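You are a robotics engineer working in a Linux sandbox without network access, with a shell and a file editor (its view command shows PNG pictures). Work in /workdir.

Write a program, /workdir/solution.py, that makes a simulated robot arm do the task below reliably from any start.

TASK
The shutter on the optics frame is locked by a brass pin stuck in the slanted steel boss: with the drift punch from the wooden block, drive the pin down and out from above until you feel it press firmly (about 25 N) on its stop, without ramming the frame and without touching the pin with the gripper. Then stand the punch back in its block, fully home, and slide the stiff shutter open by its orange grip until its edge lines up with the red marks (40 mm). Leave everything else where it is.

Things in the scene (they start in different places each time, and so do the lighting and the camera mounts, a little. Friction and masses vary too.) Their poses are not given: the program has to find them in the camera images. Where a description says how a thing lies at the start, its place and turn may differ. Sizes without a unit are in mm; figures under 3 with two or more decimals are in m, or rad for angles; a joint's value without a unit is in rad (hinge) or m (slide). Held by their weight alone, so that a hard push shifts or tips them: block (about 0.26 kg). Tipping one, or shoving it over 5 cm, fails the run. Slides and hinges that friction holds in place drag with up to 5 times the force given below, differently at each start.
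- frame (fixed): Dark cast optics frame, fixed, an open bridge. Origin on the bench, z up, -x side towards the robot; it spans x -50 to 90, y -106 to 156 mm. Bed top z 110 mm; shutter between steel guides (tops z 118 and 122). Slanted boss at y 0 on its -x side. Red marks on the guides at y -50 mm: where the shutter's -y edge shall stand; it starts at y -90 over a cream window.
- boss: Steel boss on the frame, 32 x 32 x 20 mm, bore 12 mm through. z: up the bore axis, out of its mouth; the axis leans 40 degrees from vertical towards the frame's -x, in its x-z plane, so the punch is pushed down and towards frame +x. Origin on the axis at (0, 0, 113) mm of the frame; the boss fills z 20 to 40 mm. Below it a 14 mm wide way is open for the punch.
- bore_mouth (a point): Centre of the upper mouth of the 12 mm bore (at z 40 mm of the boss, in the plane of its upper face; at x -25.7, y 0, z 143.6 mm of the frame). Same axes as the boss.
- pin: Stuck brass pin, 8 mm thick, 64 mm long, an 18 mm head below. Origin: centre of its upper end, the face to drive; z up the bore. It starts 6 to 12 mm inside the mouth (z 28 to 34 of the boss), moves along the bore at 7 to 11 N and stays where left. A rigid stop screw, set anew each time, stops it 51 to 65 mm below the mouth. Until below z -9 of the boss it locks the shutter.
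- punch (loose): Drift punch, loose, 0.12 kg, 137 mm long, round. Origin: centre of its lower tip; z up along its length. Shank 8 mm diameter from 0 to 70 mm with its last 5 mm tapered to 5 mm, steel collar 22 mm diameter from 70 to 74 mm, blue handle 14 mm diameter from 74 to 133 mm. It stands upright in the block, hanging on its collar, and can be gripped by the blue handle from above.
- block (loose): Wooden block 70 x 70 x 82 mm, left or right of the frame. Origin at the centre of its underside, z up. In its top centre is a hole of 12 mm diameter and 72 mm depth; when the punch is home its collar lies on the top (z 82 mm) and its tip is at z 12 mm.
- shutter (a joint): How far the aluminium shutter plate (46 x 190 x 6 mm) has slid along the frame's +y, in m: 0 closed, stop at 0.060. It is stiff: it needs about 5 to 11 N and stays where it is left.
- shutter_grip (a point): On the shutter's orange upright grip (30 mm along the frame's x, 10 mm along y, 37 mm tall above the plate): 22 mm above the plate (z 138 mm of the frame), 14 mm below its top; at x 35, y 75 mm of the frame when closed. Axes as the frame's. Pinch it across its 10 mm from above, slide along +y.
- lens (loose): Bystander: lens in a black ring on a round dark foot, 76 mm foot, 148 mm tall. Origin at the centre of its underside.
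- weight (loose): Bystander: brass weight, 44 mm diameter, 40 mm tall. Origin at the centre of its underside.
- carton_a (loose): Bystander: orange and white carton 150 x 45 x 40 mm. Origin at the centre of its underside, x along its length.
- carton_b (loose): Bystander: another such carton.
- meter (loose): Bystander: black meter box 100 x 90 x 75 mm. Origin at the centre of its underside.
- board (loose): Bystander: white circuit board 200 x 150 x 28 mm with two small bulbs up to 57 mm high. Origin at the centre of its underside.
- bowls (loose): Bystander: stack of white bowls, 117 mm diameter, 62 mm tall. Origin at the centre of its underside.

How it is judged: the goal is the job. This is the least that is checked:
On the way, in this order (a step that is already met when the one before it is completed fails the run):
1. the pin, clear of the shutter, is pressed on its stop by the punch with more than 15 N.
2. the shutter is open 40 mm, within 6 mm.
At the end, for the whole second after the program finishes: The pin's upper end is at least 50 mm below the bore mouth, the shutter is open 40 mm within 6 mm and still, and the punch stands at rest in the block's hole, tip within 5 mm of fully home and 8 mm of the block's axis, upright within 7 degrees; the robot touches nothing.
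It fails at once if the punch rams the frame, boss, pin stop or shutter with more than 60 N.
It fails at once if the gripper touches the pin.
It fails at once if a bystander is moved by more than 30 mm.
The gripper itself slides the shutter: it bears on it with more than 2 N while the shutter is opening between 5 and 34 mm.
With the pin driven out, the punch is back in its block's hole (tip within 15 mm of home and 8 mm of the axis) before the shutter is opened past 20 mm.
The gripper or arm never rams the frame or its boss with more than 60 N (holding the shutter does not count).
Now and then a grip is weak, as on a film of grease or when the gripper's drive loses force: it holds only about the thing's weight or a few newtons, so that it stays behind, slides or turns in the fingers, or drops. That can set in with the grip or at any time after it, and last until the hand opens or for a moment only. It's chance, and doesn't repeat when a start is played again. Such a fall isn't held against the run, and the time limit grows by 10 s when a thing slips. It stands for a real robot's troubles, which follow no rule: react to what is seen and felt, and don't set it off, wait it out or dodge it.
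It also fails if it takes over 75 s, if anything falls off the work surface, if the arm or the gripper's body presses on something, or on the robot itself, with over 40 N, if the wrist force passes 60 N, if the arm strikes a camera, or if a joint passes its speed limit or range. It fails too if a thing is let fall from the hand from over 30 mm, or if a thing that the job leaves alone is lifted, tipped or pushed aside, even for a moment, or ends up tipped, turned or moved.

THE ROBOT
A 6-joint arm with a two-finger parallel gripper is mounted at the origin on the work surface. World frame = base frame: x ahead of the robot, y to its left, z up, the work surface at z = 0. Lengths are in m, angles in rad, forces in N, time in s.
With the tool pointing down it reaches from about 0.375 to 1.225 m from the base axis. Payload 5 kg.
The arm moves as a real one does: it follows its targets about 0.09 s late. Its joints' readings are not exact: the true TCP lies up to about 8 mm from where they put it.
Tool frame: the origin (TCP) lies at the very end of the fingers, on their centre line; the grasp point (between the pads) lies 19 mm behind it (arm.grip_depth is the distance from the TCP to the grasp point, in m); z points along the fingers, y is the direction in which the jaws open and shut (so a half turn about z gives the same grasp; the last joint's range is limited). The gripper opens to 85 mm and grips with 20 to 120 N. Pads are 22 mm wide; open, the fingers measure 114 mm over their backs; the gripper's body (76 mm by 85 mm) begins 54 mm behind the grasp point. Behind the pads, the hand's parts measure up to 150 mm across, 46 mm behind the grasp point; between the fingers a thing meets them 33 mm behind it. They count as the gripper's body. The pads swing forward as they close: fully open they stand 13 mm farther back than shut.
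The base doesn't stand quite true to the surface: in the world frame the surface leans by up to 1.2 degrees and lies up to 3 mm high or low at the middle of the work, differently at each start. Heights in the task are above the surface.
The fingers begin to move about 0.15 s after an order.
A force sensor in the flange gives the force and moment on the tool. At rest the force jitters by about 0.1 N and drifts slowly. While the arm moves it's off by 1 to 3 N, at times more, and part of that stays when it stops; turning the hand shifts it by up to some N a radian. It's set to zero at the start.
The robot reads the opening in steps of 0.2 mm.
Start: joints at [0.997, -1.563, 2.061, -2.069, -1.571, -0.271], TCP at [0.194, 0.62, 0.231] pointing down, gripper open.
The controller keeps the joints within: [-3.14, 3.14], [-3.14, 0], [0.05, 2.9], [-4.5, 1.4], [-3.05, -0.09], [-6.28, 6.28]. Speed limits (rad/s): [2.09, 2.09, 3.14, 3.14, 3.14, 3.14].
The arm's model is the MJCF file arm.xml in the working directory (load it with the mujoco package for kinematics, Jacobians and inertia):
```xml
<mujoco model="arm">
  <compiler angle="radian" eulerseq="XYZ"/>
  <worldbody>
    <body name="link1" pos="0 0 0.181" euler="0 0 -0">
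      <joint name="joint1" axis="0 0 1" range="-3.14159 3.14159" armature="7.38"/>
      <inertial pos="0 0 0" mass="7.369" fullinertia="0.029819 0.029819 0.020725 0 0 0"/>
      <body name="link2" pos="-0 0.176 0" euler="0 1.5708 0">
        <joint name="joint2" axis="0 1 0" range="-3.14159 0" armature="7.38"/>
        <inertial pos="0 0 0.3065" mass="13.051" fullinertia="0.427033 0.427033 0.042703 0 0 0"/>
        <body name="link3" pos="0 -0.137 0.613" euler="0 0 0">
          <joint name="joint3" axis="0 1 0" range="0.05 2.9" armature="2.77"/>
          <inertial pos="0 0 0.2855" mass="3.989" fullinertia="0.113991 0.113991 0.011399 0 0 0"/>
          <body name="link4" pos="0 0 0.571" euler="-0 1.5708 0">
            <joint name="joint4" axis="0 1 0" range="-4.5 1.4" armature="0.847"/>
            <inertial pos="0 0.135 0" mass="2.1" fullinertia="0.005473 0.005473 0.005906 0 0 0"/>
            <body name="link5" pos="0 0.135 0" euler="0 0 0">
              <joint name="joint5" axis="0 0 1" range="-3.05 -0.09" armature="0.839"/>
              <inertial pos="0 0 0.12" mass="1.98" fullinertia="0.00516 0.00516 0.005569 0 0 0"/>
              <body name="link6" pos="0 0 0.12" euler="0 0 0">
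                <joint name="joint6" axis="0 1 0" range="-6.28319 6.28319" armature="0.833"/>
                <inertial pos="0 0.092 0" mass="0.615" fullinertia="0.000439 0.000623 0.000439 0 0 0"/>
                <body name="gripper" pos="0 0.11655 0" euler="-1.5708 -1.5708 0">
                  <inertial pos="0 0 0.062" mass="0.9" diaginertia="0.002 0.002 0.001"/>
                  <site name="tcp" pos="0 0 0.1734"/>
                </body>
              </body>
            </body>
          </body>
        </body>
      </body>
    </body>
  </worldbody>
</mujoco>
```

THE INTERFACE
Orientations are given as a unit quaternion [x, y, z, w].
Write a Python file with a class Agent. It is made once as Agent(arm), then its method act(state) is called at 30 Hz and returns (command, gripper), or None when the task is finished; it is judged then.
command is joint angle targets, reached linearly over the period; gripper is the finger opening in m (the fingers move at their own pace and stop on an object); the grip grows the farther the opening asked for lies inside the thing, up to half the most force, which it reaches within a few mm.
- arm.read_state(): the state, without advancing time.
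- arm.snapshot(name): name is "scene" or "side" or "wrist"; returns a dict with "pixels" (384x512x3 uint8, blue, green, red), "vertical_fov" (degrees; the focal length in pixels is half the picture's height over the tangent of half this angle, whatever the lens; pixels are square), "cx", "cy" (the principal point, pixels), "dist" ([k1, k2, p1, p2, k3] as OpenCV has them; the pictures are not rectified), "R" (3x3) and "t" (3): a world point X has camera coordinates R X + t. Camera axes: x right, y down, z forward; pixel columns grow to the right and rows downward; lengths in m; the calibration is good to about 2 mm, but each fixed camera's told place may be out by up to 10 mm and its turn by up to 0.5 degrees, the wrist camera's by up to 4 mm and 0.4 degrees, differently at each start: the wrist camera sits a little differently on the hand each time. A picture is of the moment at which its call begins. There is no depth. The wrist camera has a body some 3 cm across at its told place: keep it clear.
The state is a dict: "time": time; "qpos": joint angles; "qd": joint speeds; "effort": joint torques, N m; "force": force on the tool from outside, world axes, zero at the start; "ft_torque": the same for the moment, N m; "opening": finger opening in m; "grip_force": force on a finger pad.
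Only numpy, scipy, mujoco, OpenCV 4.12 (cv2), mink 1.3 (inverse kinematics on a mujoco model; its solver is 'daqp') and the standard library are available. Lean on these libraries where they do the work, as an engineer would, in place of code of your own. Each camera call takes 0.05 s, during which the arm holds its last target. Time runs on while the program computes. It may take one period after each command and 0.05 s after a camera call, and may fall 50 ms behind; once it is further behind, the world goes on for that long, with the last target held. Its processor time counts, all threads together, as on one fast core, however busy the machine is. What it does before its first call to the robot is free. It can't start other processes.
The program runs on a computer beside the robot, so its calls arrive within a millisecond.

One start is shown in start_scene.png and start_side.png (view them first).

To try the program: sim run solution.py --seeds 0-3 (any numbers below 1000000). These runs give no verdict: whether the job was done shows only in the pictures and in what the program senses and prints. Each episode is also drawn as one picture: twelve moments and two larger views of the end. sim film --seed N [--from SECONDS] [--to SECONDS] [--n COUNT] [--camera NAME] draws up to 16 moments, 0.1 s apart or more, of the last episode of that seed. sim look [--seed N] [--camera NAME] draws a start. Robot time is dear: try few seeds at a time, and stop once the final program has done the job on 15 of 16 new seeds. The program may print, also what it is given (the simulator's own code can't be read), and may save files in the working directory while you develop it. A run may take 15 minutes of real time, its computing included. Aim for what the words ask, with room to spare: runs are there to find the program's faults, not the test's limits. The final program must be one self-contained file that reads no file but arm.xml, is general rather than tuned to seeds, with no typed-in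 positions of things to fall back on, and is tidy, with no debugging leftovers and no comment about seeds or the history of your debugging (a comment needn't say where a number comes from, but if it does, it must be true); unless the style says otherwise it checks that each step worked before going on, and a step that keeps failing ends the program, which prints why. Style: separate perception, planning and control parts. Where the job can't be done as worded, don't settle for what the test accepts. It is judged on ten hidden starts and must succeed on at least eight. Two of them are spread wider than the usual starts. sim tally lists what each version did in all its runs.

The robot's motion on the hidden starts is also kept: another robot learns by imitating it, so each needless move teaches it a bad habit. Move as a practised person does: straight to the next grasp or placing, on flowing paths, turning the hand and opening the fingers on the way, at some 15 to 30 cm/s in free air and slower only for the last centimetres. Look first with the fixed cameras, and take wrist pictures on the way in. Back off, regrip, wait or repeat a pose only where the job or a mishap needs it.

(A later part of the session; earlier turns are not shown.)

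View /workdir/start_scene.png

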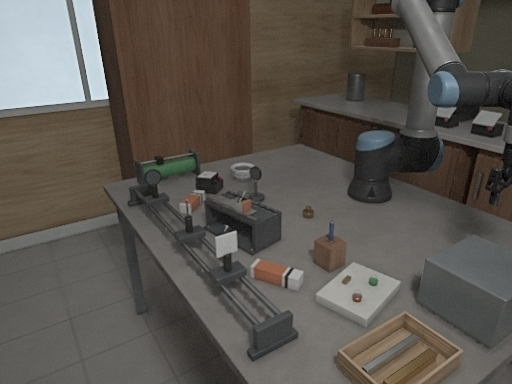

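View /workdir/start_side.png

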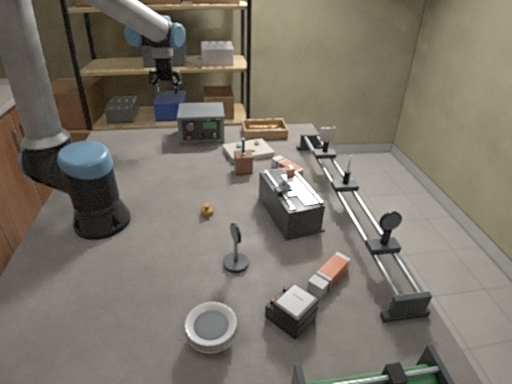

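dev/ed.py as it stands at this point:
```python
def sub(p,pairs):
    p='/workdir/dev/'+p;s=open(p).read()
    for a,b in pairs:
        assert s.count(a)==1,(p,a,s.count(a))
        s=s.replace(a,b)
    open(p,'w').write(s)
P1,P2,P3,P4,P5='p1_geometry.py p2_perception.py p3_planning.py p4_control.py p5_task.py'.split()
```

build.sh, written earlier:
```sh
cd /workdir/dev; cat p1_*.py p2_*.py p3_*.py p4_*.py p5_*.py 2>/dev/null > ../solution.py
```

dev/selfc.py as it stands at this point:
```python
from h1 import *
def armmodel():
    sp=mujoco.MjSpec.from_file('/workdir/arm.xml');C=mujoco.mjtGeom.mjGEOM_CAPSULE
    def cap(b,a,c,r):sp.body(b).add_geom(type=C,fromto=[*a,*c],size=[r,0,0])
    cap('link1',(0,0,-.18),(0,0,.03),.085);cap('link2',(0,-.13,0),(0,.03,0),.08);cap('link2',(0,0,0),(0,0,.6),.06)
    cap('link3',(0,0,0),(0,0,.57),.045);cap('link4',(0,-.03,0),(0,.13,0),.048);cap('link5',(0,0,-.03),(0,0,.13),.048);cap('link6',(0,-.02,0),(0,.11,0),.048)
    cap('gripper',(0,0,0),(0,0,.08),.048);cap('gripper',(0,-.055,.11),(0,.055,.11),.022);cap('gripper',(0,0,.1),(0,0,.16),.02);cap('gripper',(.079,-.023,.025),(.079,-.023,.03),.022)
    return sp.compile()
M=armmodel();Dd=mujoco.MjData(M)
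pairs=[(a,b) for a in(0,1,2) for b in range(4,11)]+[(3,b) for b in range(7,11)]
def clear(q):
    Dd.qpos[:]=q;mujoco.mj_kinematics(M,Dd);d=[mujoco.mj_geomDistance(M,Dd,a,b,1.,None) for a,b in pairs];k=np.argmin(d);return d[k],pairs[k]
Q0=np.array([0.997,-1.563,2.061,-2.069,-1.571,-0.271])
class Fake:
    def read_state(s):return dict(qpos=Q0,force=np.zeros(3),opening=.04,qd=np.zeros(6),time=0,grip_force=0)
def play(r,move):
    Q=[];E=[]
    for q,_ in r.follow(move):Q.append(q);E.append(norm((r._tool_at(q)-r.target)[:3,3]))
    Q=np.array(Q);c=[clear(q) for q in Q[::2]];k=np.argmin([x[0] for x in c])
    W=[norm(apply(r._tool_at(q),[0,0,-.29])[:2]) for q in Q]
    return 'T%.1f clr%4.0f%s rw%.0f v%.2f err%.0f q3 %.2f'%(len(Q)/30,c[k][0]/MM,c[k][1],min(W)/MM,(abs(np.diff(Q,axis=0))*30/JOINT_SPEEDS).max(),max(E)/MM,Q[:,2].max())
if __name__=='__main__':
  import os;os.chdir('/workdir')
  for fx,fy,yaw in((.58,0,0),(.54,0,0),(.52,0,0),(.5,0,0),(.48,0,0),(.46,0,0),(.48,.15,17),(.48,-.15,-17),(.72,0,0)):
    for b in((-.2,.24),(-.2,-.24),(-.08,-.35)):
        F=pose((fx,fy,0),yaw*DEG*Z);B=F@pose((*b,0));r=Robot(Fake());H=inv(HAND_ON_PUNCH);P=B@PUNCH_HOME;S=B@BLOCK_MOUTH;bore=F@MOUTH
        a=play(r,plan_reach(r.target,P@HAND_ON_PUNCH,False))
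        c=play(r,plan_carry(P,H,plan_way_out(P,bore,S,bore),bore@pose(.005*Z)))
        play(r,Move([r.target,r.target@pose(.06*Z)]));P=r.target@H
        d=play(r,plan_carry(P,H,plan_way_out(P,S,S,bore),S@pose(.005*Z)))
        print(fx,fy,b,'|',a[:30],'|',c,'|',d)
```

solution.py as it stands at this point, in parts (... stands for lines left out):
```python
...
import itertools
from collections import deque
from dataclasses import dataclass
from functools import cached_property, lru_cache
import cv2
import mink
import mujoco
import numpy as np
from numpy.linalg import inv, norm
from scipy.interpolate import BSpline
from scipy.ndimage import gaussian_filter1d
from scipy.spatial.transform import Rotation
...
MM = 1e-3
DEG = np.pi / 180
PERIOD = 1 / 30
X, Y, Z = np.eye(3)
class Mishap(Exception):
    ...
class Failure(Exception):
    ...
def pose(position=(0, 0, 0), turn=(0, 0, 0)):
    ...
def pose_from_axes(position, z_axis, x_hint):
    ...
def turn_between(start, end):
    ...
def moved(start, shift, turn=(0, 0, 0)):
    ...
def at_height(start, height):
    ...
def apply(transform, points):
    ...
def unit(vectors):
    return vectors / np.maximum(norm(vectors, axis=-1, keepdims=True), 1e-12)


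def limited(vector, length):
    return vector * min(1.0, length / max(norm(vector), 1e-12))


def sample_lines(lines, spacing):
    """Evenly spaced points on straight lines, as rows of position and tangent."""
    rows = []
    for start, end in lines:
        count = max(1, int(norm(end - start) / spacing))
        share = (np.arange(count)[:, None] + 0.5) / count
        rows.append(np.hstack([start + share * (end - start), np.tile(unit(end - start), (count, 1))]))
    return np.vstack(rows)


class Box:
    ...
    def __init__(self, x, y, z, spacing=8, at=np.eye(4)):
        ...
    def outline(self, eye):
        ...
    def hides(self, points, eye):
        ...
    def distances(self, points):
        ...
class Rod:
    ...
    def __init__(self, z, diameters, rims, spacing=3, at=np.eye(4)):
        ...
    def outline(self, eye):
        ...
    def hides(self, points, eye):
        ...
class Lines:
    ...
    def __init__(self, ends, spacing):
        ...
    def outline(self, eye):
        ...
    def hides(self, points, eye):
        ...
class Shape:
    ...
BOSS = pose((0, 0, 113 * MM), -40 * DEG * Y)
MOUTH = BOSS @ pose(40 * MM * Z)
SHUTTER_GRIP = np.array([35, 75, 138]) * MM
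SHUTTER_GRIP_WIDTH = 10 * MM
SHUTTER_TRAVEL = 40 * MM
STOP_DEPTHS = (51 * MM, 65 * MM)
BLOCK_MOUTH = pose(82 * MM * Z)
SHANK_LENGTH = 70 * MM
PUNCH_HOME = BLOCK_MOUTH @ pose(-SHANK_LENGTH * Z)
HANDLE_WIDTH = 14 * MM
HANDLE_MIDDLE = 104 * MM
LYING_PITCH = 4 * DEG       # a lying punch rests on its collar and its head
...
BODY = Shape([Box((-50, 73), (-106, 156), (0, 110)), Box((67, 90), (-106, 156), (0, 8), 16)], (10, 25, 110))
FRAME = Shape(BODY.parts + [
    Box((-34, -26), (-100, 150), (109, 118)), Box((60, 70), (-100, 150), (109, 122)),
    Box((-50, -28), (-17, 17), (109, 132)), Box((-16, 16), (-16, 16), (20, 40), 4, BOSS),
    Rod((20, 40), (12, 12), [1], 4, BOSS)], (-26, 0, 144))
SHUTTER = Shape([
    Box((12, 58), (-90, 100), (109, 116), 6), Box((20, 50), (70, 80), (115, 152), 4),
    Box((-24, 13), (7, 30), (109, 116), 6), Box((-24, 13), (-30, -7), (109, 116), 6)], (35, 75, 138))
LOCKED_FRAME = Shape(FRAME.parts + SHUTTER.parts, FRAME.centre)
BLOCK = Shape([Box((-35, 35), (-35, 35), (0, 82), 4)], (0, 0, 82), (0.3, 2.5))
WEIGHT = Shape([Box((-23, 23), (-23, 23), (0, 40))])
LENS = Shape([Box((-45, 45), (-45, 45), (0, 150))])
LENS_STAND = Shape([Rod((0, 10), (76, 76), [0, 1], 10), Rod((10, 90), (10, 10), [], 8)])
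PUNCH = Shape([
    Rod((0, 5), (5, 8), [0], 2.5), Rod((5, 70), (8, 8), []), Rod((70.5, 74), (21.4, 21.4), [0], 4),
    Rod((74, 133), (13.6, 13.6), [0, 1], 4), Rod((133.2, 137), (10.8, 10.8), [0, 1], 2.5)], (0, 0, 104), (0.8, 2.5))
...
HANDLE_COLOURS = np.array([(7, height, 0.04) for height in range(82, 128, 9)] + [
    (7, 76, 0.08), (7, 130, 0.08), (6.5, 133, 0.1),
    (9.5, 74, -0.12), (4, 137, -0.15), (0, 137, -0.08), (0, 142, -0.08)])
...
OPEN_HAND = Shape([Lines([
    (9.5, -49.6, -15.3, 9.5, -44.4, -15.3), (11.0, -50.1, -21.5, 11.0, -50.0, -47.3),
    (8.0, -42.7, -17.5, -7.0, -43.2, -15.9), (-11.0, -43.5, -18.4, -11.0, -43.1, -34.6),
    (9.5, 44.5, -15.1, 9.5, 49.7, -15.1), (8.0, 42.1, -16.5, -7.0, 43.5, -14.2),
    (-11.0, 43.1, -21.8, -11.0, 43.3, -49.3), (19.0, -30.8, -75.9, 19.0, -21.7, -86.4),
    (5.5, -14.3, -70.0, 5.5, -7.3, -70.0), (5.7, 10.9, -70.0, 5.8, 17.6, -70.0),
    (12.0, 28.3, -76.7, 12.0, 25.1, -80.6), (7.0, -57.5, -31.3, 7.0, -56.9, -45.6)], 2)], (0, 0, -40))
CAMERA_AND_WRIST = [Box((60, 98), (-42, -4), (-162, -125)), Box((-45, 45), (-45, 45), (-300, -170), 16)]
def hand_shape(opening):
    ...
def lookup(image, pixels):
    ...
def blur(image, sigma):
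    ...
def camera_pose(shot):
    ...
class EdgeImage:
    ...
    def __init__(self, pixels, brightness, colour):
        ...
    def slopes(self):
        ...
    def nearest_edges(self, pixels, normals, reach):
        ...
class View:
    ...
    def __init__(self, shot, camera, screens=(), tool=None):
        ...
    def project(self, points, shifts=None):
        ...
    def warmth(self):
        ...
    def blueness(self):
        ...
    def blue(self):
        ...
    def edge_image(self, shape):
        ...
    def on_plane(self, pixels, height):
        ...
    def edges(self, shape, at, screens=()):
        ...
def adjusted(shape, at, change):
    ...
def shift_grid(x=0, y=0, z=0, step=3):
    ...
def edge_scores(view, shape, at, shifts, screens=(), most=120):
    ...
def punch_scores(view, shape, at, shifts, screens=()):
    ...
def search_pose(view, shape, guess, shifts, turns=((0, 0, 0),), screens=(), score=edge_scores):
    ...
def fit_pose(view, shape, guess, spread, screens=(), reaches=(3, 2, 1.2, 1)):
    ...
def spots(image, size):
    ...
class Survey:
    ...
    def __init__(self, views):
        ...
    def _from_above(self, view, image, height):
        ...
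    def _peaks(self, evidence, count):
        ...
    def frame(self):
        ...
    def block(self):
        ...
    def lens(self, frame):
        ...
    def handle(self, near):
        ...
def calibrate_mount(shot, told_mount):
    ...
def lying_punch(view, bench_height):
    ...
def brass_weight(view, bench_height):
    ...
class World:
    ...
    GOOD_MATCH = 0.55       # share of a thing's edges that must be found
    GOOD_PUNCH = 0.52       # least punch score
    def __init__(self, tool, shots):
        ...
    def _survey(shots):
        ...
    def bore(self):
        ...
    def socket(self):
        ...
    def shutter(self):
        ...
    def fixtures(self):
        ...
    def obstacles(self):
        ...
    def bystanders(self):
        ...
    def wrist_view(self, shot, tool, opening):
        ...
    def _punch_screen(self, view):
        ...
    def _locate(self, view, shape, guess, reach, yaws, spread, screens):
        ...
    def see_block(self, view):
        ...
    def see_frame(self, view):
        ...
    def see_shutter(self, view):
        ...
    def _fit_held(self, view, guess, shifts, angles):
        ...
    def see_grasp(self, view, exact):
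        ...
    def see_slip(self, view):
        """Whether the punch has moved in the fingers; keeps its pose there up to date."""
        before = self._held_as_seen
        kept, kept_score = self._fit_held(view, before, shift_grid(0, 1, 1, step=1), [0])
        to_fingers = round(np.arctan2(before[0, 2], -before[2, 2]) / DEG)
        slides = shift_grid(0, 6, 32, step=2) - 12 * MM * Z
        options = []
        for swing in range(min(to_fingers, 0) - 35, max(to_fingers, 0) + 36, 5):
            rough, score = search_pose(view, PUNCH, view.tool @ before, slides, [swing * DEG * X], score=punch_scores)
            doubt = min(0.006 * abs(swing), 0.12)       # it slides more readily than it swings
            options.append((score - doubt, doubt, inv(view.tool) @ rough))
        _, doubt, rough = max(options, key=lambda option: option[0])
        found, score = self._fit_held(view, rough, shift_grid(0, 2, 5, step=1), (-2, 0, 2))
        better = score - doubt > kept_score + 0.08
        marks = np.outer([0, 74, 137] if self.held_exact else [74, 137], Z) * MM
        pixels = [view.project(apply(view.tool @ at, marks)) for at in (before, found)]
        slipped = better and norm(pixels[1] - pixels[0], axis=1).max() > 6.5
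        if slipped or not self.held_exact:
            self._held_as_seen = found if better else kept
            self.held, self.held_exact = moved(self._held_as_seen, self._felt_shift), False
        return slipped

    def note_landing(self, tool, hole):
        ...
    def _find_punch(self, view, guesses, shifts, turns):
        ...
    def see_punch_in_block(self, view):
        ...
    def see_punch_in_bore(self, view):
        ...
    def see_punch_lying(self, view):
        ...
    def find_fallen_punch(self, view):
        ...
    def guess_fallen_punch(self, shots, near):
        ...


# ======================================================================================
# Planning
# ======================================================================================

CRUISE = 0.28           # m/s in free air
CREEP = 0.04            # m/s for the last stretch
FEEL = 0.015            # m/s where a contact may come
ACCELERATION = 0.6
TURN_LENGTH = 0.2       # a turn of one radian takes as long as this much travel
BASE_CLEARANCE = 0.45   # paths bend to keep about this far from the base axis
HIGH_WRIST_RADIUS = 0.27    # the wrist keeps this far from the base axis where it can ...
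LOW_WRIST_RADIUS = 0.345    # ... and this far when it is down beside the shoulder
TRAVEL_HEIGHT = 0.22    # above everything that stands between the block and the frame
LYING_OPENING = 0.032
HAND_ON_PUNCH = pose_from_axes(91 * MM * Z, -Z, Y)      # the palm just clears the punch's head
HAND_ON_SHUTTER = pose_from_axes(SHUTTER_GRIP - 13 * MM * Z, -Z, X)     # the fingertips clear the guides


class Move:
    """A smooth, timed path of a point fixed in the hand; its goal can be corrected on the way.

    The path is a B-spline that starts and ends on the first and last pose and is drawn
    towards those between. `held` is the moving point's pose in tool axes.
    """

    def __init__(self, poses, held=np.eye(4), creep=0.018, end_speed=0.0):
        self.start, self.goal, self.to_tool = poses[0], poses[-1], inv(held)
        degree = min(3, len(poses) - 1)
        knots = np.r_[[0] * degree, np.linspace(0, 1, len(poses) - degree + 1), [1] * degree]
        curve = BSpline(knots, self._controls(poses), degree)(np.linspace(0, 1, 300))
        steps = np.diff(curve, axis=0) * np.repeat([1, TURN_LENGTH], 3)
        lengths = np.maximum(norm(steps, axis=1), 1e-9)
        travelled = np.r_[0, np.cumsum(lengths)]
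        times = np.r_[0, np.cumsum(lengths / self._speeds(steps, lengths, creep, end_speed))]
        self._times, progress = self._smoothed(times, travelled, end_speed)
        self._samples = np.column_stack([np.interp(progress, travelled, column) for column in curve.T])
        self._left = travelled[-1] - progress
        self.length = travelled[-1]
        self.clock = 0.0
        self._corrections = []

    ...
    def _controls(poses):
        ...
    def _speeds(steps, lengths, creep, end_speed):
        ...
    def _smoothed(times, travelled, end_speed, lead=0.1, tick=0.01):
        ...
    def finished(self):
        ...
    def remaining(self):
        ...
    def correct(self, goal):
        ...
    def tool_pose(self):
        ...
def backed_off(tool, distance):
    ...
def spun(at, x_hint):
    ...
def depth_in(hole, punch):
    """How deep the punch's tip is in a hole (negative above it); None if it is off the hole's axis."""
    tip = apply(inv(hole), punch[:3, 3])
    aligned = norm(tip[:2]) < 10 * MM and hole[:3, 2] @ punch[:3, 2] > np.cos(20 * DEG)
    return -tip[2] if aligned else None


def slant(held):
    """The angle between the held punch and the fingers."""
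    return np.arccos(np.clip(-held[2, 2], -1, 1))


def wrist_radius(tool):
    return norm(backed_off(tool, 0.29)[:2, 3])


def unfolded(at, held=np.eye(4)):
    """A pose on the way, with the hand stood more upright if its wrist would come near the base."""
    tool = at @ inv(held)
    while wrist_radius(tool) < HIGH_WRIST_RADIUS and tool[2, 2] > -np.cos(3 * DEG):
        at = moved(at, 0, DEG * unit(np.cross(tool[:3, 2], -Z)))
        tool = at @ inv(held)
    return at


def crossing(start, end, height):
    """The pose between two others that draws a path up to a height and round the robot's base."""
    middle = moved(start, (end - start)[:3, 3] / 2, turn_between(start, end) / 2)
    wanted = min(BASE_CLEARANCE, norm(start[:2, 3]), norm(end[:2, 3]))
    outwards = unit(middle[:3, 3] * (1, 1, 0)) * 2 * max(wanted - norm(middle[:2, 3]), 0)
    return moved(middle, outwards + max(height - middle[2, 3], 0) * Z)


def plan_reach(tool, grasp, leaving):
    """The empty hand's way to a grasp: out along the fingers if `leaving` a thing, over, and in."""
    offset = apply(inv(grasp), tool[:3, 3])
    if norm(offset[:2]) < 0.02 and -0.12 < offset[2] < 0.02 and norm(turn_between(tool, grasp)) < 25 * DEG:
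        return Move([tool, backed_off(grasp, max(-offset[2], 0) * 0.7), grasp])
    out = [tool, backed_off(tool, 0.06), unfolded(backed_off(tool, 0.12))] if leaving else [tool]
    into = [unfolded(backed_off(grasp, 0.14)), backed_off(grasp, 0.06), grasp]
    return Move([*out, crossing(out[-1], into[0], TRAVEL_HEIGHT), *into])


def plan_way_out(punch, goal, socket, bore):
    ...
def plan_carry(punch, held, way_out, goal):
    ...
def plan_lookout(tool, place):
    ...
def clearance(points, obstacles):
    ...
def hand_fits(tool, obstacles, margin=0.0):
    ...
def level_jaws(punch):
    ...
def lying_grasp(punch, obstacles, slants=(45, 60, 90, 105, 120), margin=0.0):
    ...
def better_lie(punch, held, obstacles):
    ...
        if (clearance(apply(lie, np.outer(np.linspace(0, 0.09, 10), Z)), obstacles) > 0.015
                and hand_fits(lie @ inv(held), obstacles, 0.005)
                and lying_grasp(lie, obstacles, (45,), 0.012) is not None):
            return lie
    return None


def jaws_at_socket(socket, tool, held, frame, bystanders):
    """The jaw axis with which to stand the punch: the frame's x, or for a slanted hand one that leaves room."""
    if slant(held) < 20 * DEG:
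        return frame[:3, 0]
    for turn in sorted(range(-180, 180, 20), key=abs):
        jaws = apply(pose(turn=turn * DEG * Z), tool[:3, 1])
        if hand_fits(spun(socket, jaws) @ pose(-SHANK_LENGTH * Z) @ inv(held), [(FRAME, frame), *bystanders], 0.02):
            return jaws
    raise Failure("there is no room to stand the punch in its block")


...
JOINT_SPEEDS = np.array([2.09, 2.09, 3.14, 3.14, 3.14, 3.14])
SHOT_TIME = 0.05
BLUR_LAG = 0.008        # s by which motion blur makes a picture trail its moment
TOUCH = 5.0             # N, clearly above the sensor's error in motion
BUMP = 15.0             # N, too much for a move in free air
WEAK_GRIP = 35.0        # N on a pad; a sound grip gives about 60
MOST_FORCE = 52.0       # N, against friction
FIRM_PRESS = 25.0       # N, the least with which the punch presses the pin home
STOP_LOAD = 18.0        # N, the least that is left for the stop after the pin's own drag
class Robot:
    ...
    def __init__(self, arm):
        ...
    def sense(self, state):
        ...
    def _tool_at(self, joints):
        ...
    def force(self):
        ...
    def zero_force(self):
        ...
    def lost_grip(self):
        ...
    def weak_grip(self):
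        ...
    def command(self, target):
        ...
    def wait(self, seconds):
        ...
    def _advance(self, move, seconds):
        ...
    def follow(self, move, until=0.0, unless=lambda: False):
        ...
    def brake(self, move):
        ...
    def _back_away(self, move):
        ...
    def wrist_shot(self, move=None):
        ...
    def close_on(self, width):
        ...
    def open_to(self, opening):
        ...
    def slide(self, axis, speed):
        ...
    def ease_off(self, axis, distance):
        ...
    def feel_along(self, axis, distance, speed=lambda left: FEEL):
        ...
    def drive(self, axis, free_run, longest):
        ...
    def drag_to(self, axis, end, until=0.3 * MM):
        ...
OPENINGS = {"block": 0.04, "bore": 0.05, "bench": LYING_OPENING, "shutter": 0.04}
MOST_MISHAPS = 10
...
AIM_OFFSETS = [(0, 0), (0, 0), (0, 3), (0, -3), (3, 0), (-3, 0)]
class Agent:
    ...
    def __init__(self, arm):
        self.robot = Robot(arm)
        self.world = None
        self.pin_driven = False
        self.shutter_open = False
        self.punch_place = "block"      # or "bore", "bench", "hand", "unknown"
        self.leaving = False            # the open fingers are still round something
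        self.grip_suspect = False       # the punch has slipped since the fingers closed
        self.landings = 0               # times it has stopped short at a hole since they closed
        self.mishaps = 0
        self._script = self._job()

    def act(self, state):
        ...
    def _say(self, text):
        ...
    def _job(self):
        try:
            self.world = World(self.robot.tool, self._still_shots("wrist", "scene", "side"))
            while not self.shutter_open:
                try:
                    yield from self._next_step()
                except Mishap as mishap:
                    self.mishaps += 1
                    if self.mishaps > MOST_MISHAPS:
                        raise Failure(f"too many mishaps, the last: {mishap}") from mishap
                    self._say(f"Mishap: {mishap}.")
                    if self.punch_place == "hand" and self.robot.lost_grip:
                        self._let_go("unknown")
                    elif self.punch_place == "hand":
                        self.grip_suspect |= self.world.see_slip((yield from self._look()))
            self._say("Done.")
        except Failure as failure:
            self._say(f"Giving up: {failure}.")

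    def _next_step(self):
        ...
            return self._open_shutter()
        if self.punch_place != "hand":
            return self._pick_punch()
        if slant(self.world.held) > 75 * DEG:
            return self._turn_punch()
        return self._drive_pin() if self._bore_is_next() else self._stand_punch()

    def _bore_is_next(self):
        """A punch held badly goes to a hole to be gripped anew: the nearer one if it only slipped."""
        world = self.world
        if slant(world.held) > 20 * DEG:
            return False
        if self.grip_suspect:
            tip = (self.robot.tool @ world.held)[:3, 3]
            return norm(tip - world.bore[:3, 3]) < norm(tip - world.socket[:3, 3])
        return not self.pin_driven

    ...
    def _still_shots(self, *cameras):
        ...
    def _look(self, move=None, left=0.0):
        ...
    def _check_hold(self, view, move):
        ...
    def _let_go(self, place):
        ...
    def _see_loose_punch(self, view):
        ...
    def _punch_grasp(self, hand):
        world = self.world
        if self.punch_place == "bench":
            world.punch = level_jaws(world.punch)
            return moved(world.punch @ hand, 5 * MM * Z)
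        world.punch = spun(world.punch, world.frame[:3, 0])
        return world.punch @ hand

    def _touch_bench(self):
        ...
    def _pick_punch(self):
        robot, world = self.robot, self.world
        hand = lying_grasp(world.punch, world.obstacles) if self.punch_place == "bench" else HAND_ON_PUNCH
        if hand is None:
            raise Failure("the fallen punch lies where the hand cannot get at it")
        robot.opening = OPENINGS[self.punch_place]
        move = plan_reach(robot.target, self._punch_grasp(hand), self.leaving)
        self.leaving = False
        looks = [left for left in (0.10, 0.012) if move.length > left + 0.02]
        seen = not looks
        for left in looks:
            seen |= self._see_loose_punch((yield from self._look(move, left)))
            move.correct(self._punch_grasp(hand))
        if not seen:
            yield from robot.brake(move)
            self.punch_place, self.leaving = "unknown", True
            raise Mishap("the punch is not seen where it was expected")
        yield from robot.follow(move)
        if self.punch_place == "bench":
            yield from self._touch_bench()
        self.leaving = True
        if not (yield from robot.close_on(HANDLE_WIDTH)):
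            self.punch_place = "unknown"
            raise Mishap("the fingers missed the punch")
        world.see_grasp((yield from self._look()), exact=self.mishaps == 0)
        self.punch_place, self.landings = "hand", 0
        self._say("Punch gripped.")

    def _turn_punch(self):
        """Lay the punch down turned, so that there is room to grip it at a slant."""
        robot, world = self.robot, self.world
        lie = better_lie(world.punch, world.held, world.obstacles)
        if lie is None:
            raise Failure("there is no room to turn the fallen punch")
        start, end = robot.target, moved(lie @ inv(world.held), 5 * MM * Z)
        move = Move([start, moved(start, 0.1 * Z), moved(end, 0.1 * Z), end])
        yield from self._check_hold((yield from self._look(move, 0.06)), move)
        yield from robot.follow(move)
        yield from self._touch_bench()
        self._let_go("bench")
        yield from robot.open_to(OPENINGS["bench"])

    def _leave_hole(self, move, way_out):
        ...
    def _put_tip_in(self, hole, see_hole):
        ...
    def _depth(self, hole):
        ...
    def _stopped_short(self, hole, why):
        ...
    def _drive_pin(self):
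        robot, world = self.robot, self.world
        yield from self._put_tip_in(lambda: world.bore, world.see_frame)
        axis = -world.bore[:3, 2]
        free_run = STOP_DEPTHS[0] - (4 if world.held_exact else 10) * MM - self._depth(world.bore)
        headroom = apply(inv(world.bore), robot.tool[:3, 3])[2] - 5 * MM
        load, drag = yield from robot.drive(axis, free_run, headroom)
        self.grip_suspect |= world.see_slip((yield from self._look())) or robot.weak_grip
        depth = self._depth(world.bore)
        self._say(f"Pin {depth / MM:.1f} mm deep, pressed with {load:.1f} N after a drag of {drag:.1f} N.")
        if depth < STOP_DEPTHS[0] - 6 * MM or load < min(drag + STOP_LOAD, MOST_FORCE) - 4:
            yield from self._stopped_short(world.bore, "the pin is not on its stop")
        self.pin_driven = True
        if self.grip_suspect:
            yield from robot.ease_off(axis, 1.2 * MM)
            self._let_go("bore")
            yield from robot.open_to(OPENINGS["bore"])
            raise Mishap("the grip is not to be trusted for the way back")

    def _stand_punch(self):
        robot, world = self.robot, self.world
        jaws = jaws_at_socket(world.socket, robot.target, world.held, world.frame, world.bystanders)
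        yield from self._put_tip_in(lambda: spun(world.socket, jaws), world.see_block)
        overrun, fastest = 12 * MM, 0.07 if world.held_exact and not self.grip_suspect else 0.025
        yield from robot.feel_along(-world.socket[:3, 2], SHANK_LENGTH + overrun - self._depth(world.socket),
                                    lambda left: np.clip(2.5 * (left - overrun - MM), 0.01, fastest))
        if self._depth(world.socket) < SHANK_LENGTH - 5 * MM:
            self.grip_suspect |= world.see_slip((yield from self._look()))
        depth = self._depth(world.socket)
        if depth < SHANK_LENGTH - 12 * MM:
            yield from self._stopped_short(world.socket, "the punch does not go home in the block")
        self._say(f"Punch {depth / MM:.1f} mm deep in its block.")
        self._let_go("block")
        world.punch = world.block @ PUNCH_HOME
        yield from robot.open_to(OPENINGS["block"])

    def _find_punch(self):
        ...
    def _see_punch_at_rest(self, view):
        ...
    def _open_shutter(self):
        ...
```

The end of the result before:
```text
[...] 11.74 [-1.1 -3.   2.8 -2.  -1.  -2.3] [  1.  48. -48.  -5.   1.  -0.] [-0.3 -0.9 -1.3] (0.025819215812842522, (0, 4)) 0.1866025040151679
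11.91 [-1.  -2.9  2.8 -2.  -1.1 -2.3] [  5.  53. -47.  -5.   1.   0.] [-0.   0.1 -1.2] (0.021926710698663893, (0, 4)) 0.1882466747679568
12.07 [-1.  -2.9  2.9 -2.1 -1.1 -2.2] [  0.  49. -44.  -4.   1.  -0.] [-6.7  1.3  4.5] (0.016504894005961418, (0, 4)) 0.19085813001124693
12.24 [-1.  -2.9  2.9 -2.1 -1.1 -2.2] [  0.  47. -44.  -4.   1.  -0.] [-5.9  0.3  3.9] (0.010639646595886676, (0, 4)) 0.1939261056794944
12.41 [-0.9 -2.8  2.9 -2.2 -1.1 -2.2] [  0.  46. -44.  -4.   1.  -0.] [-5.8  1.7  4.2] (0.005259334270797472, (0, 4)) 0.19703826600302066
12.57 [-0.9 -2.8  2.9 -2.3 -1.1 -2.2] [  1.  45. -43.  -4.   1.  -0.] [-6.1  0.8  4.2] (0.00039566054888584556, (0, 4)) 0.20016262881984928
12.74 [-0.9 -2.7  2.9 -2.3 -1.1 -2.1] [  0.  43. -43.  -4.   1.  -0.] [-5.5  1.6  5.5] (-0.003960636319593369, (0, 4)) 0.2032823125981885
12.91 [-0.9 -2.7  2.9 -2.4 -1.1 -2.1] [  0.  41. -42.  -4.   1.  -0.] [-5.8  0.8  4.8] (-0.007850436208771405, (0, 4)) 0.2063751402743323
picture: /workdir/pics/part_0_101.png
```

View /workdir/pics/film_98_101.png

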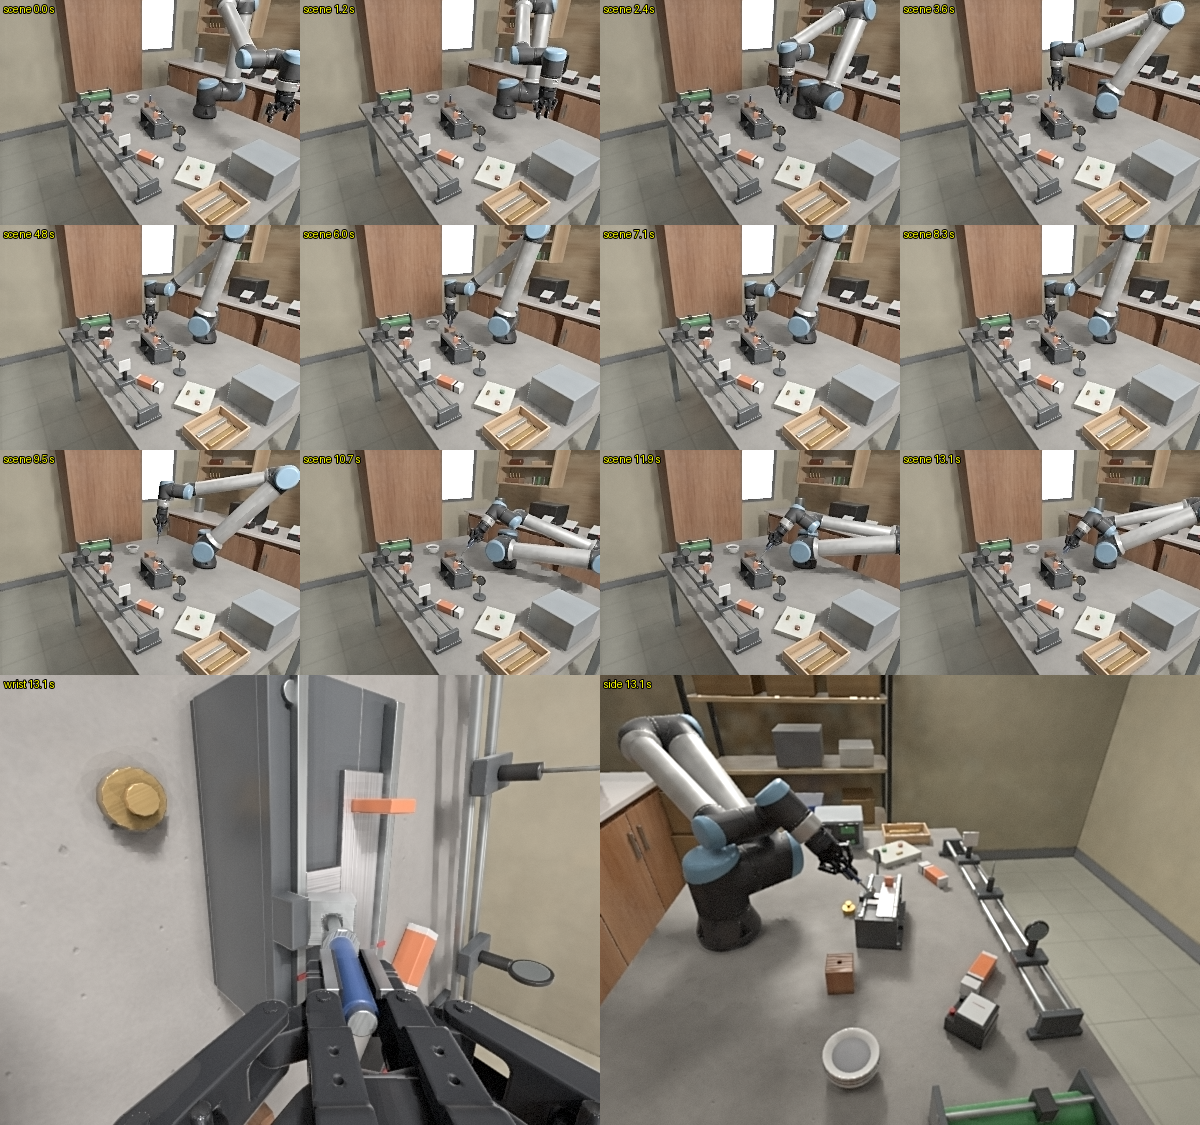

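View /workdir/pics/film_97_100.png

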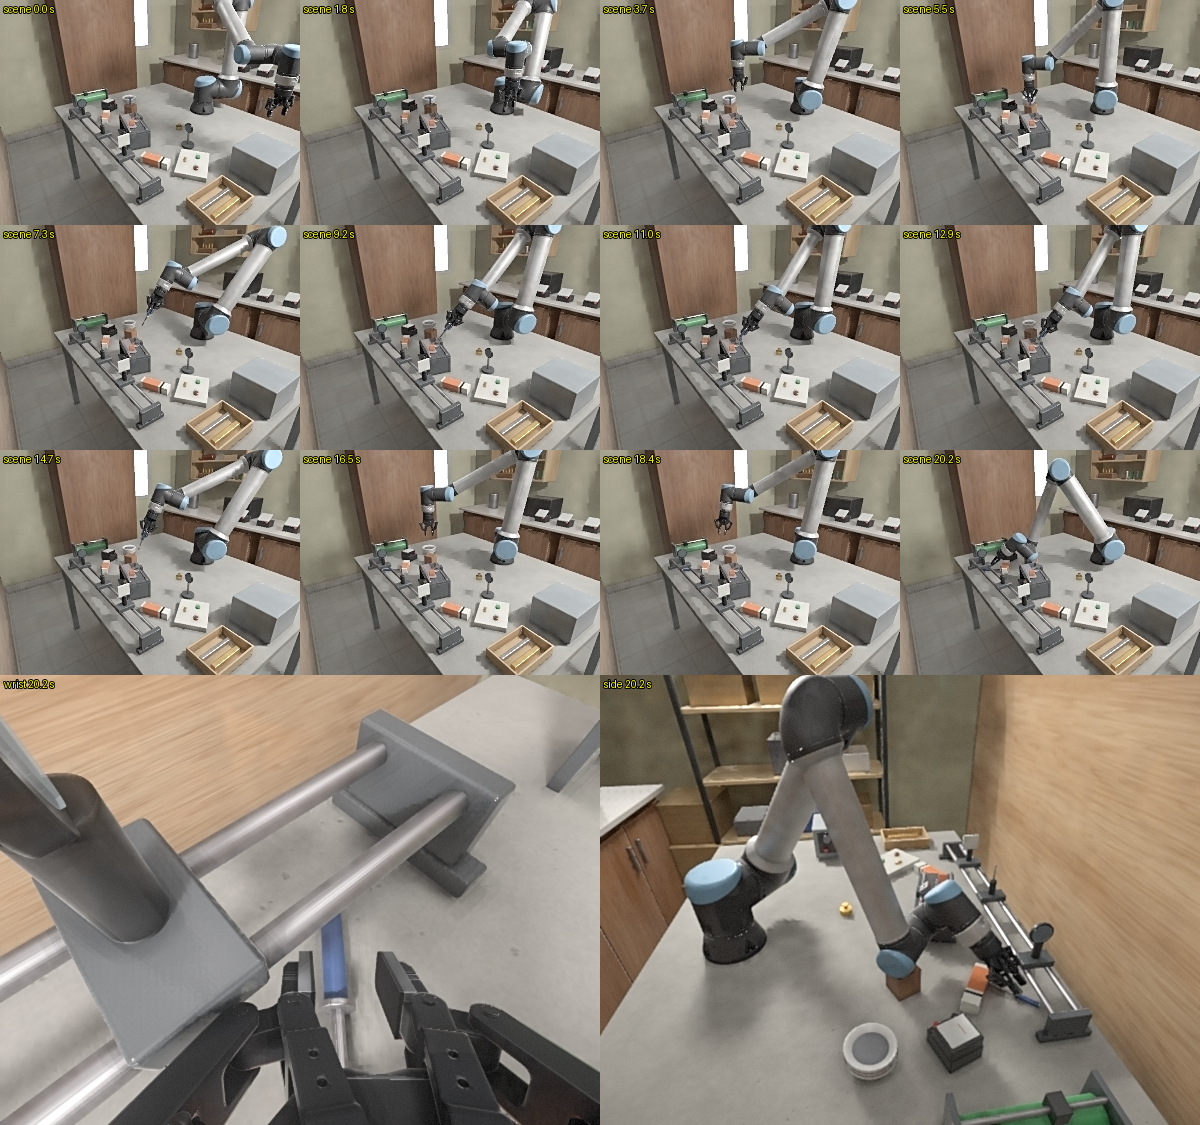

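```bash
cd /workdir/dev; python - <<'E'
from ed import *
sub(P1,[('''def sample_lines(''','''def slant(held):
    """The angle from the held punch to the fingers, positive when the hand leans to its camera's side."""
    return np.arctan2(-held[0, 2], -held[2, 2])


def sample_lines(''')])
sub(P2,[("round(np.arctan2(before[0, 2], -before[2, 2]) / DEG)","-round(slant(before) / DEG)")])
sub(P3,[('''def slant(held):
    """The angle between the held punch and the fingers."""
    return np.arccos(np.clip(-held[2, 2], -1, 1))


''',''),
("""HAND_ON_PUNCH = pose_from_axes(91 * MM * Z, -Z, Y)      # the palm just clears the punch's head
""","""PADS_ON_PUNCH = 110 * MM    # the palm just clears the punch's head
"""),
('''def crossing(''','''def plan_grip(frame, grip_depth):
    """The hand's pose on the standing punch, and the direction of the jaws in the frame's axes.

    The hand is in line with the punch, unless the frame is so near that the wrist would then meet
    the shoulder at the bore: there it leans outwards on the punch, to be more upright at the bore.
    """
    for lean, jaws, least_radius in [(0, X, 0.25)] + [(lean, -Y, 0.28) for lean in range(20, 41, 5)]:
        hand = pose(PADS_ON_PUNCH * Z, -lean * DEG * X) @ pose_from_axes(-grip_depth * Z, -Z, Y)
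        if wrist_radius(frame @ spun(MOUTH, jaws) @ hand) > least_radius:
            return hand, jaws
    raise Failure("the frame stands too near the robot's base")


def crossing('''),
("def plan_reach(tool, grasp, leaving):","def plan_reach(tool, grasp, leaving, creep=LAST_STRETCH):"),
("TRAVEL_HEIGHT), *into])","TRAVEL_HEIGHT), *into], creep=creep)"),
("creep=0.018, end_speed","creep=LAST_STRETCH, end_speed"),
("""CREEP = 0.04            # m/s for the last stretch
""","""CREEP = 0.04            # m/s for the last stretch
LAST_STRETCH = 0.018
"""),
('''def jaws_at_socket(socket, tool, held, frame, bystanders):
    """The jaw axis with which to stand the punch: the frame's x, or for a slanted hand one that leaves room."""
    if slant(held) < 20 * DEG:
        return frame[:3, 0]
''','''def jaws_with_room(socket, tool, held, obstacles):
    """The nearest direction of the jaws that leaves a slanted hand room to stand the punch."""
'''),
("[(FRAME, frame), *bystanders], 0.02)","obstacles, 0.02)"),
])
sub(P5,[
("""        self.world = None
""","""        self.world = None
        self.hand, self.jaws = None, None       # the planned grip on the punch
"""),
("""        self.landings = 0  ""","""        self.grip_makeshift = False     # it was picked off the bench with the pads' corners
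        self.landings = 0  """),
("""            while not self.shutter_open:""","""            self.hand, self.jaws = plan_grip(self.world.frame, self.robot.arm.grip_depth)
            while not self.shutter_open:"""),
('''    def _bore_is_next(self):''','''    def _held_as_planned(self):
        return not self.grip_makeshift and abs(slant(self.world.held) - slant(inv(self.hand))) < 12 * DEG

    def _with_jaws(self, at):
        return spun(at, self.world.frame[:3, :3] @ self.jaws)

    def _bore_is_next(self):'''),
("        if slant(world.held) > 20 * DEG:\n","        if not self._held_as_planned():\n"),
("spun(world.punch, world.frame[:3, 0])","self._with_jaws(world.punch)"),
("""        hand = lying_grasp(world.punch, world.obstacles) if self.punch_place == "bench" else HAND_ON_PUNCH
""","""        lying = self.punch_place == "bench"
        hand = lying_grasp(world.punch, world.obstacles) if lying else self.hand
"""),
("self._punch_grasp(hand), self.leaving)","self._punch_grasp(hand), self.leaving, 0.11 if lying else LAST_STRETCH)"),
("""        if self.punch_place == "bench":
            yield from self._touch_bench()""","""        if lying:
            yield from self._touch_bench()"""),
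('''self.punch_place, self.landings = "hand", 0''','''self.punch_place, self.grip_makeshift, self.landings = "hand", lying, 0'''),
("self._put_tip_in(lambda: world.bore, ","self._put_tip_in(lambda: self._with_jaws(world.bore), "),
("""        jaws = jaws_at_socket(world.socket, robot.target, world.held, world.frame, world.bystanders)
""","""        if self._held_as_planned():
            jaws = world.frame[:3, :3] @ self.jaws
        else:
            jaws = jaws_with_room(world.socket, robot.target, world.held, [(FRAME, world.frame), *world.bystanders])
"""),
])
s=open('selfc.py').read()
s=s[:s.index("if __name__")]+'''if __name__=='__main__':
  import os;os.chdir('/workdir')
  for fx,fy,yaw in((.58,0,0),(.53,0,0),(.52,0,0),(.5,0,0),(.4635,-.028,-11),(.44,0,0),(.42,0,0),(.40,0,0),(.48,.15,17),(.48,-.15,-17),(.5,.2,-20),(.5,-.2,20),(.42,.2,25),(.42,-.2,-25),(.42,-.2,25),(.42,.2,-25),(.76,0,0)):
    for b in((-.2,.24),(-.2,-.24),(-.08,-.35)):
        F=pose((fx,fy,0),yaw*DEG*Z);B=F@pose((*b,0));r=Robot(Fake());hand,j=plan_grip(F,.019);H=inv(hand);j=F[:3,:3]@j;P=spun(B@PUNCH_HOME,j);S=spun(B@BLOCK_MOUTH,j);bore=spun(F@MOUTH,j)
        if norm(B[:2,3])<.35:continue
        a=play(r,plan_reach(r.target,P@hand,False))
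        c=play(r,plan_carry(P,H,plan_way_out(P,bore,S,bore),bore@pose(.005*Z)))
        e=play(r,Move([r.target,moved(r.target,-.07*bore[:3,2])]));P=r.target@H
        d=play(r,plan_carry(P,H,plan_way_out(P,S,S,bore),S@pose(.005*Z)))
        play(r,Move([r.target,moved(r.target,-.075*Z)]));f=play(r,plan_reach(r.target,F@HAND_ON_SHUTTER,True))
        print(fx,fy,yaw,b,round(slant(H)/DEG),'|',a[:19],'|',c,'|',e[5:],'|',d[:31],'|',f[:31])
'''
open('selfc.py','w').write(s)
E
cd /workdir; sh dev/build.sh; cd dev; python selfc.py
```

```text
0.58 0 0 (-0.2, 0.24) 0 | T2.8 clr 123(3, 7)  | T2.7 clr  88(1, 5) rw284 v0.45 err0 q3 2.73 | clr  85(1, 5) rw306 v0.35 err0 q3 2.73 | T2.7 clr  85(1, 5) rw282 v0.57  | T3.2 clr 123(3, 7) rw449 v0.28 
0.58 0 0 (-0.2, -0.24) 0 | T4.5 clr 123(3, 7)  | T2.7 clr  88(1, 5) rw284 v0.44 err0 q3 2.73 | clr  85(1, 5) rw306 v0.35 err0 q3 2.73 | T2.7 clr  85(1, 5) rw282 v0.57  | T3.5 clr 123(3, 7) rw449 v0.43 
0.58 0 0 (-0.08, -0.35) 0 | T4.9 clr 123(3, 7)  | T3.0 clr  88(1, 5) rw288 v0.37 err0 q3 2.73 | clr  85(1, 5) rw306 v0.35 err0 q3 2.73 | T3.0 clr  85(1, 5) rw285 v0.57  | T3.6 clr 123(3, 7) rw574 v0.39 
0.53 0 0 (-0.2, 0.24) 0 | T2.8 clr 123(3, 7)  | T2.7 clr  54(0, 4) rw249 v0.48 err0 q3 2.79 | clr  43(1, 5) rw256 v0.44 err0 q3 2.81 | T2.7 clr  43(1, 5) rw254 v0.61  | T3.2 clr 123(3, 7) rw408 v0.27 
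0.53 0 0 (-0.2, -0.24) 0 | T4.4 clr 123(3, 7)  | T2.7 clr  54(0, 4) rw249 v0.32 err0 q3 2.79 | clr  43(1, 5) rw256 v0.44 err0 q3 2.81 | T2.7 clr  43(1, 5) rw254 v0.61  | T3.5 clr 123(3, 7) rw408 v0.45 
0.53 0 0 (-0.08, -0.35) 0 | T4.9 clr 123(3, 7)  | T3.0 clr  54(0, 4) rw249 v0.27 err0 q3 2.79 | clr  43(1, 5) rw256 v0.44 err0 q3 2.81 | T2.9 clr  43(1, 5) rw254 v0.61  | T3.6 clr 123(3, 7) rw526 v0.40 
0.52 0 0 (-0.2, 0.24) 20 | T3.0 clr 123(3, 7)  | T2.8 clr 122(3, 7) rw298 v0.43 err0 q3 2.61 | clr 134(3, 7) rw328 v0.25 err0 q3 2.63 | T2.7 clr 122(3, 7) rw298 v0.43  | T2.8 clr 122(3, 7) rw477 v0.20 
0.52 0 0 (-0.2, -0.24) 20 | T4.6 clr 102(3, 7)  | T2.8 clr 102(3, 7) rw298 v0.28 err0 q3 2.61 | clr 134(3, 7) rw328 v0.25 err0 q3 2.63 | T2.7 clr 102(3, 7) rw298 v0.41  | T3.1 clr 102(3, 7) rw477 v0.24 
0.52 0 0 (-0.08, -0.35) 20 | T5.0 clr 103(3, 7)  | T3.0 clr 103(3, 7) rw303 v0.30 err0 q3 2.61 | clr 134(3, 7) rw328 v0.25 err0 q3 2.63 | T3.0 clr 103(3, 7) rw302 v0.40  | T3.3 clr 103(3, 7) rw558 v0.23 
0.5 0 0 (-0.2, 0.24) 20 | T3.0 clr 123(3, 7)  | T2.7 clr 122(3, 7) rw285 v0.47 err0 q3 2.63 | clr 130(2, 5) rw308 v0.26 err0 q3 2.65 | T2.7 clr 122(3, 7) rw282 v0.46  | T2.8 clr 122(3, 7) rw460 v0.20 
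0.5 0 0 (-0.2, -0.24) 20 | T4.6 clr 102(3, 7)  | T2.7 clr 102(3, 7) rw285 v0.27 err0 q3 2.63 | clr 130(2, 5) rw308 v0.26 err0 q3 2.65 | T2.7 clr 102(3, 7) rw282 v0.42  | T3.1 clr 102(3, 7) rw460 v0.25 
0.5 0 0 (-0.08, -0.35) 20 | T5.0 clr 102(3, 7)  | T3.0 clr 102(3, 7) rw289 v0.30 err0 q3 2.63 | clr 130(2, 5) rw308 v0.26 err0 q3 2.65 | T3.0 clr 102(3, 7) rw285 v0.41  | T3.3 clr 102(3, 7) rw538 v0.24 
0.4635 -0.028 -11 (-0.2, 0.24) 25 | T3.1 clr 123(3, 7)  | T2.7 clr 122(3, 7) rw283 v0.48 err0 q3 2.62 | clr 129(3, 7) rw297 v0.25 err0 q3 2.65 | T2.7 clr 123(3, 7) rw281 v0.49  | T2.8 clr 123(3, 7) rw481 v0.21 
0.4635 -0.028 -11 (-0.08, -0.35) 25 | T5.2 clr  98(3, 7)  | T3.0 clr  98(3, 7) rw282 v0.29 err0 q3 2.62 | clr 129(3, 7) rw297 v0.25 err0 q3 2.65 | T3.0 clr  98(3, 7) rw280 v0.38  | T3.3 clr  98(3, 7) rw509 v0.26 
0.44 0 0 (-0.08, -0.35) 30 | T5.1 clr  92(3, 7)  | T3.0 clr  92(3, 7) rw281 v0.30 err0 q3 2.59 | clr 129(3, 7) rw293 v0.24 err0 q3 2.63 | T3.0 clr  92(3, 7) rw277 v0.36  | T3.3 clr  92(3, 7) rw481 v0.24 
0.42 0 0 (-0.08, -0.35) 35 | T5.1 clr  87(3, 7)  | T3.0 clr  87(3, 7) rw278 v0.32 err0 q3 2.57 | clr 126(3, 7) rw297 v0.23 err0 q3 2.61 | T3.0 clr  87(3, 7) rw281 v0.34  | T3.3 clr  87(3, 7) rw461 v0.24 
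0.4 0 0 (-0.08, -0.35) 40 | T5.1 clr  82(3, 7)  | T3.0 clr  82(3, 7) rw277 v0.33 err0 q3 2.55 | clr 123(3, 7) rw300 v0.22 err0 q3 2.60 | T3.0 clr  82(3, 7) rw275 v0.34  | T3.3 clr  82(3, 7) rw441 v0.23 
0.48 0.15 17 (-0.2, 0.24) 20 | T2.6 clr 123(3, 7)  | T2.7 clr 122(3, 7) rw288 v0.46 err0 q3 2.62 | clr 132(2, 5) rw311 v0.26 err0 q3 2.65 | T2.7 clr 122(3, 7) rw285 v0.46  | T2.8 clr 122(3, 7) rw464 v0.20 
0.48 0.15 17 (-0.2, -0.24) 20 | T4.1 clr 102(3, 7)  | T2.7 clr 102(3, 7) rw288 v0.28 err0 q3 2.62 | clr 132(2, 5) rw311 v0.26 err0 q3 2.65 | T2.7 clr 102(3, 7) rw285 v0.42  | T3.1 clr 102(3, 7) rw461 v0.24 
0.48 0.15 17 (-0.08, -0.35) 20 | T4.5 clr 103(3, 7)  | T3.0 clr 103(3, 7) rw292 v0.30 err0 q3 2.62 | clr 132(2, 5) rw311 v0.26 err0 q3 2.65 | T3.0 clr 103(3, 7) rw288 v0.41  | T3.3 clr 103(3, 7) rw541 v0.24 
0.48 -0.15 -17 (-0.2, 0.24) 20 | T3.5 clr 123(3, 7)  | T2.7 clr 122(3, 7) rw288 v0.46 err0 q3 2.62 | clr 132(2, 5) rw311 v0.26 err0 q3 2.65 | T2.7 clr 122(3, 7) rw285 v0.46  | T2.8 clr 122(3, 7) rw461 v0.20 
0.48 -0.15 -17 (-0.2, -0.24) 20 | T5.0 clr 102(3, 7)  | T2.7 clr 102(3, 7) rw288 v0.27 err0 q3 2.62 | clr 132(2, 5) rw311 v0.26 err0 q3 2.65 | T2.7 clr 102(3, 7) rw285 v0.42  | T3.1 clr 102(3, 7) rw464 v0.24 
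0.48 -0.15 -17 (-0.08, -0.35) 20 | T5.6 clr 102(3, 7)  | T3.0 clr 102(3, 7) rw292 v0.30 err0 q3 2.62 | clr 132(2, 5) rw311 v0.26 err0 q3 2.65 | T3.0 clr 102(3, 7) rw288 v0.41  | T3.3 clr 102(3, 7) rw541 v0.23 
0.5 0.2 -20 (-0.2, 0.24) 0 | T2.2 clr 123(3, 7)  | T2.8 clr  86(3, 7) rw376 v0.32 err0 q3 2.62 | clr  88(3, 7) rw381 v0.20 err0 q3 2.65 | T2.7 clr  86(3, 7) rw375 v0.32  | T3.2 clr 123(3, 7) rw606 v0.23 
0.5 -0.2 20 (-0.2, -0.24) 0 | T5.5 clr 121(3, 10) | T2.8 clr 121(3, 10) rw376 v0.23 err0 q3 2.55 | clr 154(2, 5) rw381 v0.23 err0 q3 2.61 | T2.7 clr 121(3, 10) rw375 v0.38 | T3.5 clr 121(3, 10) rw520 v0.41
0.5 -0.2 20 (-0.08, -0.35) 0 | T5.7 clr 123(3, 7)  | T3.0 clr 123(3, 7) rw377 v0.29 err0 q3 2.55 | clr 154(2, 5) rw381 v0.23 err0 q3 2.61 | T3.0 clr 123(3, 7) rw375 v0.37  | T3.6 clr 123(3, 7) rw521 v0.36 
0.42 0.2 25 (-0.2, 0.24) 25 | T2.5 clr 123(3, 7)  | T2.7 clr 121(3, 7) rw280 v0.50 err0 q3 2.61 | clr 132(3, 7) rw295 v0.25 err0 q3 2.65 | T2.7 clr 121(3, 7) rw278 v0.49  | T2.8 clr 122(3, 7) rw451 v0.21 
0.42 0.2 25 (-0.2, -0.24) 25 | T3.9 clr  96(3, 7)  | T2.7 clr  96(3, 7) rw280 v0.23 err0 q3 2.61 | clr 132(3, 7) rw295 v0.25 err0 q3 2.65 | T2.7 clr  96(3, 7) rw278 v0.39  | T3.1 clr  96(3, 7) rw447 v0.25 
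0.42 0.2 25 (-0.08, -0.35) 25 | T4.3 clr  97(3, 7)  | T3.0 clr  97(3, 7) rw281 v0.30 err0 q3 2.61 | clr 132(3, 7) rw295 v0.25 err0 q3 2.65 | T3.0 clr  97(3, 7) rw279 v0.38  | T3.3 clr  97(3, 7) rw506 v0.24 
0.42 -0.2 -25 (-0.2, 0.24) 25 | T3.7 clr 123(3, 7)  | T2.7 clr 121(3, 7) rw280 v0.49 err0 q3 2.61 | clr 132(3, 7) rw295 v0.25 err0 q3 2.65 | T2.7 clr 121(3, 7) rw278 v0.49  | T2.8 clr 122(3, 7) rw447 v0.21 
0.42 -0.2 -25 (-0.2, -0.24) 25 | T5.1 clr  96(3, 7)  | T2.7 clr  96(3, 7) rw280 v0.24 err0 q3 2.61 | clr 132(3, 7) rw295 v0.25 err0 q3 2.65 | T2.7 clr  96(3, 7) rw278 v0.39  | T3.1 clr  96(3, 7) rw451 v0.25 
0.42 -0.2 -25 (-0.08, -0.35) 25 | T5.9 clr  97(3, 7)  | T3.0 clr  97(3, 7) rw281 v0.31 err0 q3 2.61 | clr 132(3, 7) rw295 v0.25 err0 q3 2.65 | T3.0 clr  97(3, 7) rw279 v0.38  | T3.3 clr  97(3, 7) rw505 v0.24 
0.42 -0.2 25 (-0.2, -0.24) 0 | T5.6 clr 114(3, 10) | T2.8 clr 114(3, 10) rw359 v0.23 err0 q3 2.53 | clr 134(1, 10) rw359 v0.19 err0 q3 2.61 | T2.7 clr 114(3, 10) rw359 v0.30 | T3.5 clr 114(3, 10) rw436 v0.42
0.42 -0.2 25 (-0.08, -0.35) 0 | T5.7 clr 121(3, 10) | T3.0 clr 121(3, 10) rw359 v0.28 err0 q3 2.53 | clr 134(1, 10) rw359 v0.19 err0 q3 2.61 | T3.0 clr 121(3, 10) rw359 v0.30 | T3.6 clr 121(3, 10) rw436 v0.35
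0.42 0.2 -25 (-0.2, 0.24) 0 | T2.1 clr 123(3, 7)  | T2.8 clr  77(3, 7) rw359 v0.27 err0 q3 2.65 | clr  79(3, 7) rw359 v0.21 err0 q3 2.70 | T2.7 clr  77(3, 7) rw359 v0.35  | T3.2 clr 123(3, 7) rw545 v0.22 
0.76 0 0 (-0.2, 0.24) 0 | T3.2 clr 123(3, 7)  | T2.8 clr 122(3, 7) rw454 v0.33 err0 q3 2.46 | clr 137(3, 7) rw486 v0.19 err0 q3 2.45 | T2.7 clr 122(3, 7) rw455 v0.34  | T3.2 clr 123(3, 7) rw609 v0.29 
0.76 0 0 (-0.2, -0.24) 0 | T4.6 clr 123(3, 7)  | T2.8 clr 123(3, 7) rw454 v0.39 err0 q3 2.46 | clr 137(3, 7) rw486 v0.19 err0 q3 2.45 | T2.7 clr 123(3, 7) rw455 v0.38  | T3.5 clr 123(3, 7) rw609 v0.39 
0.76 0 0 (-0.08, -0.35) 0 | T5.1 clr 123(3, 7)  | T3.0 clr 123(3, 7) rw461 v0.32 err0 q3 2.46 | clr 137(3, 7) rw486 v0.19 err0 q3 2.45 | T3.0 clr 123(3, 7) rw459 v0.32  | T3.6 clr 123(3, 7) rw748 v0.36
```

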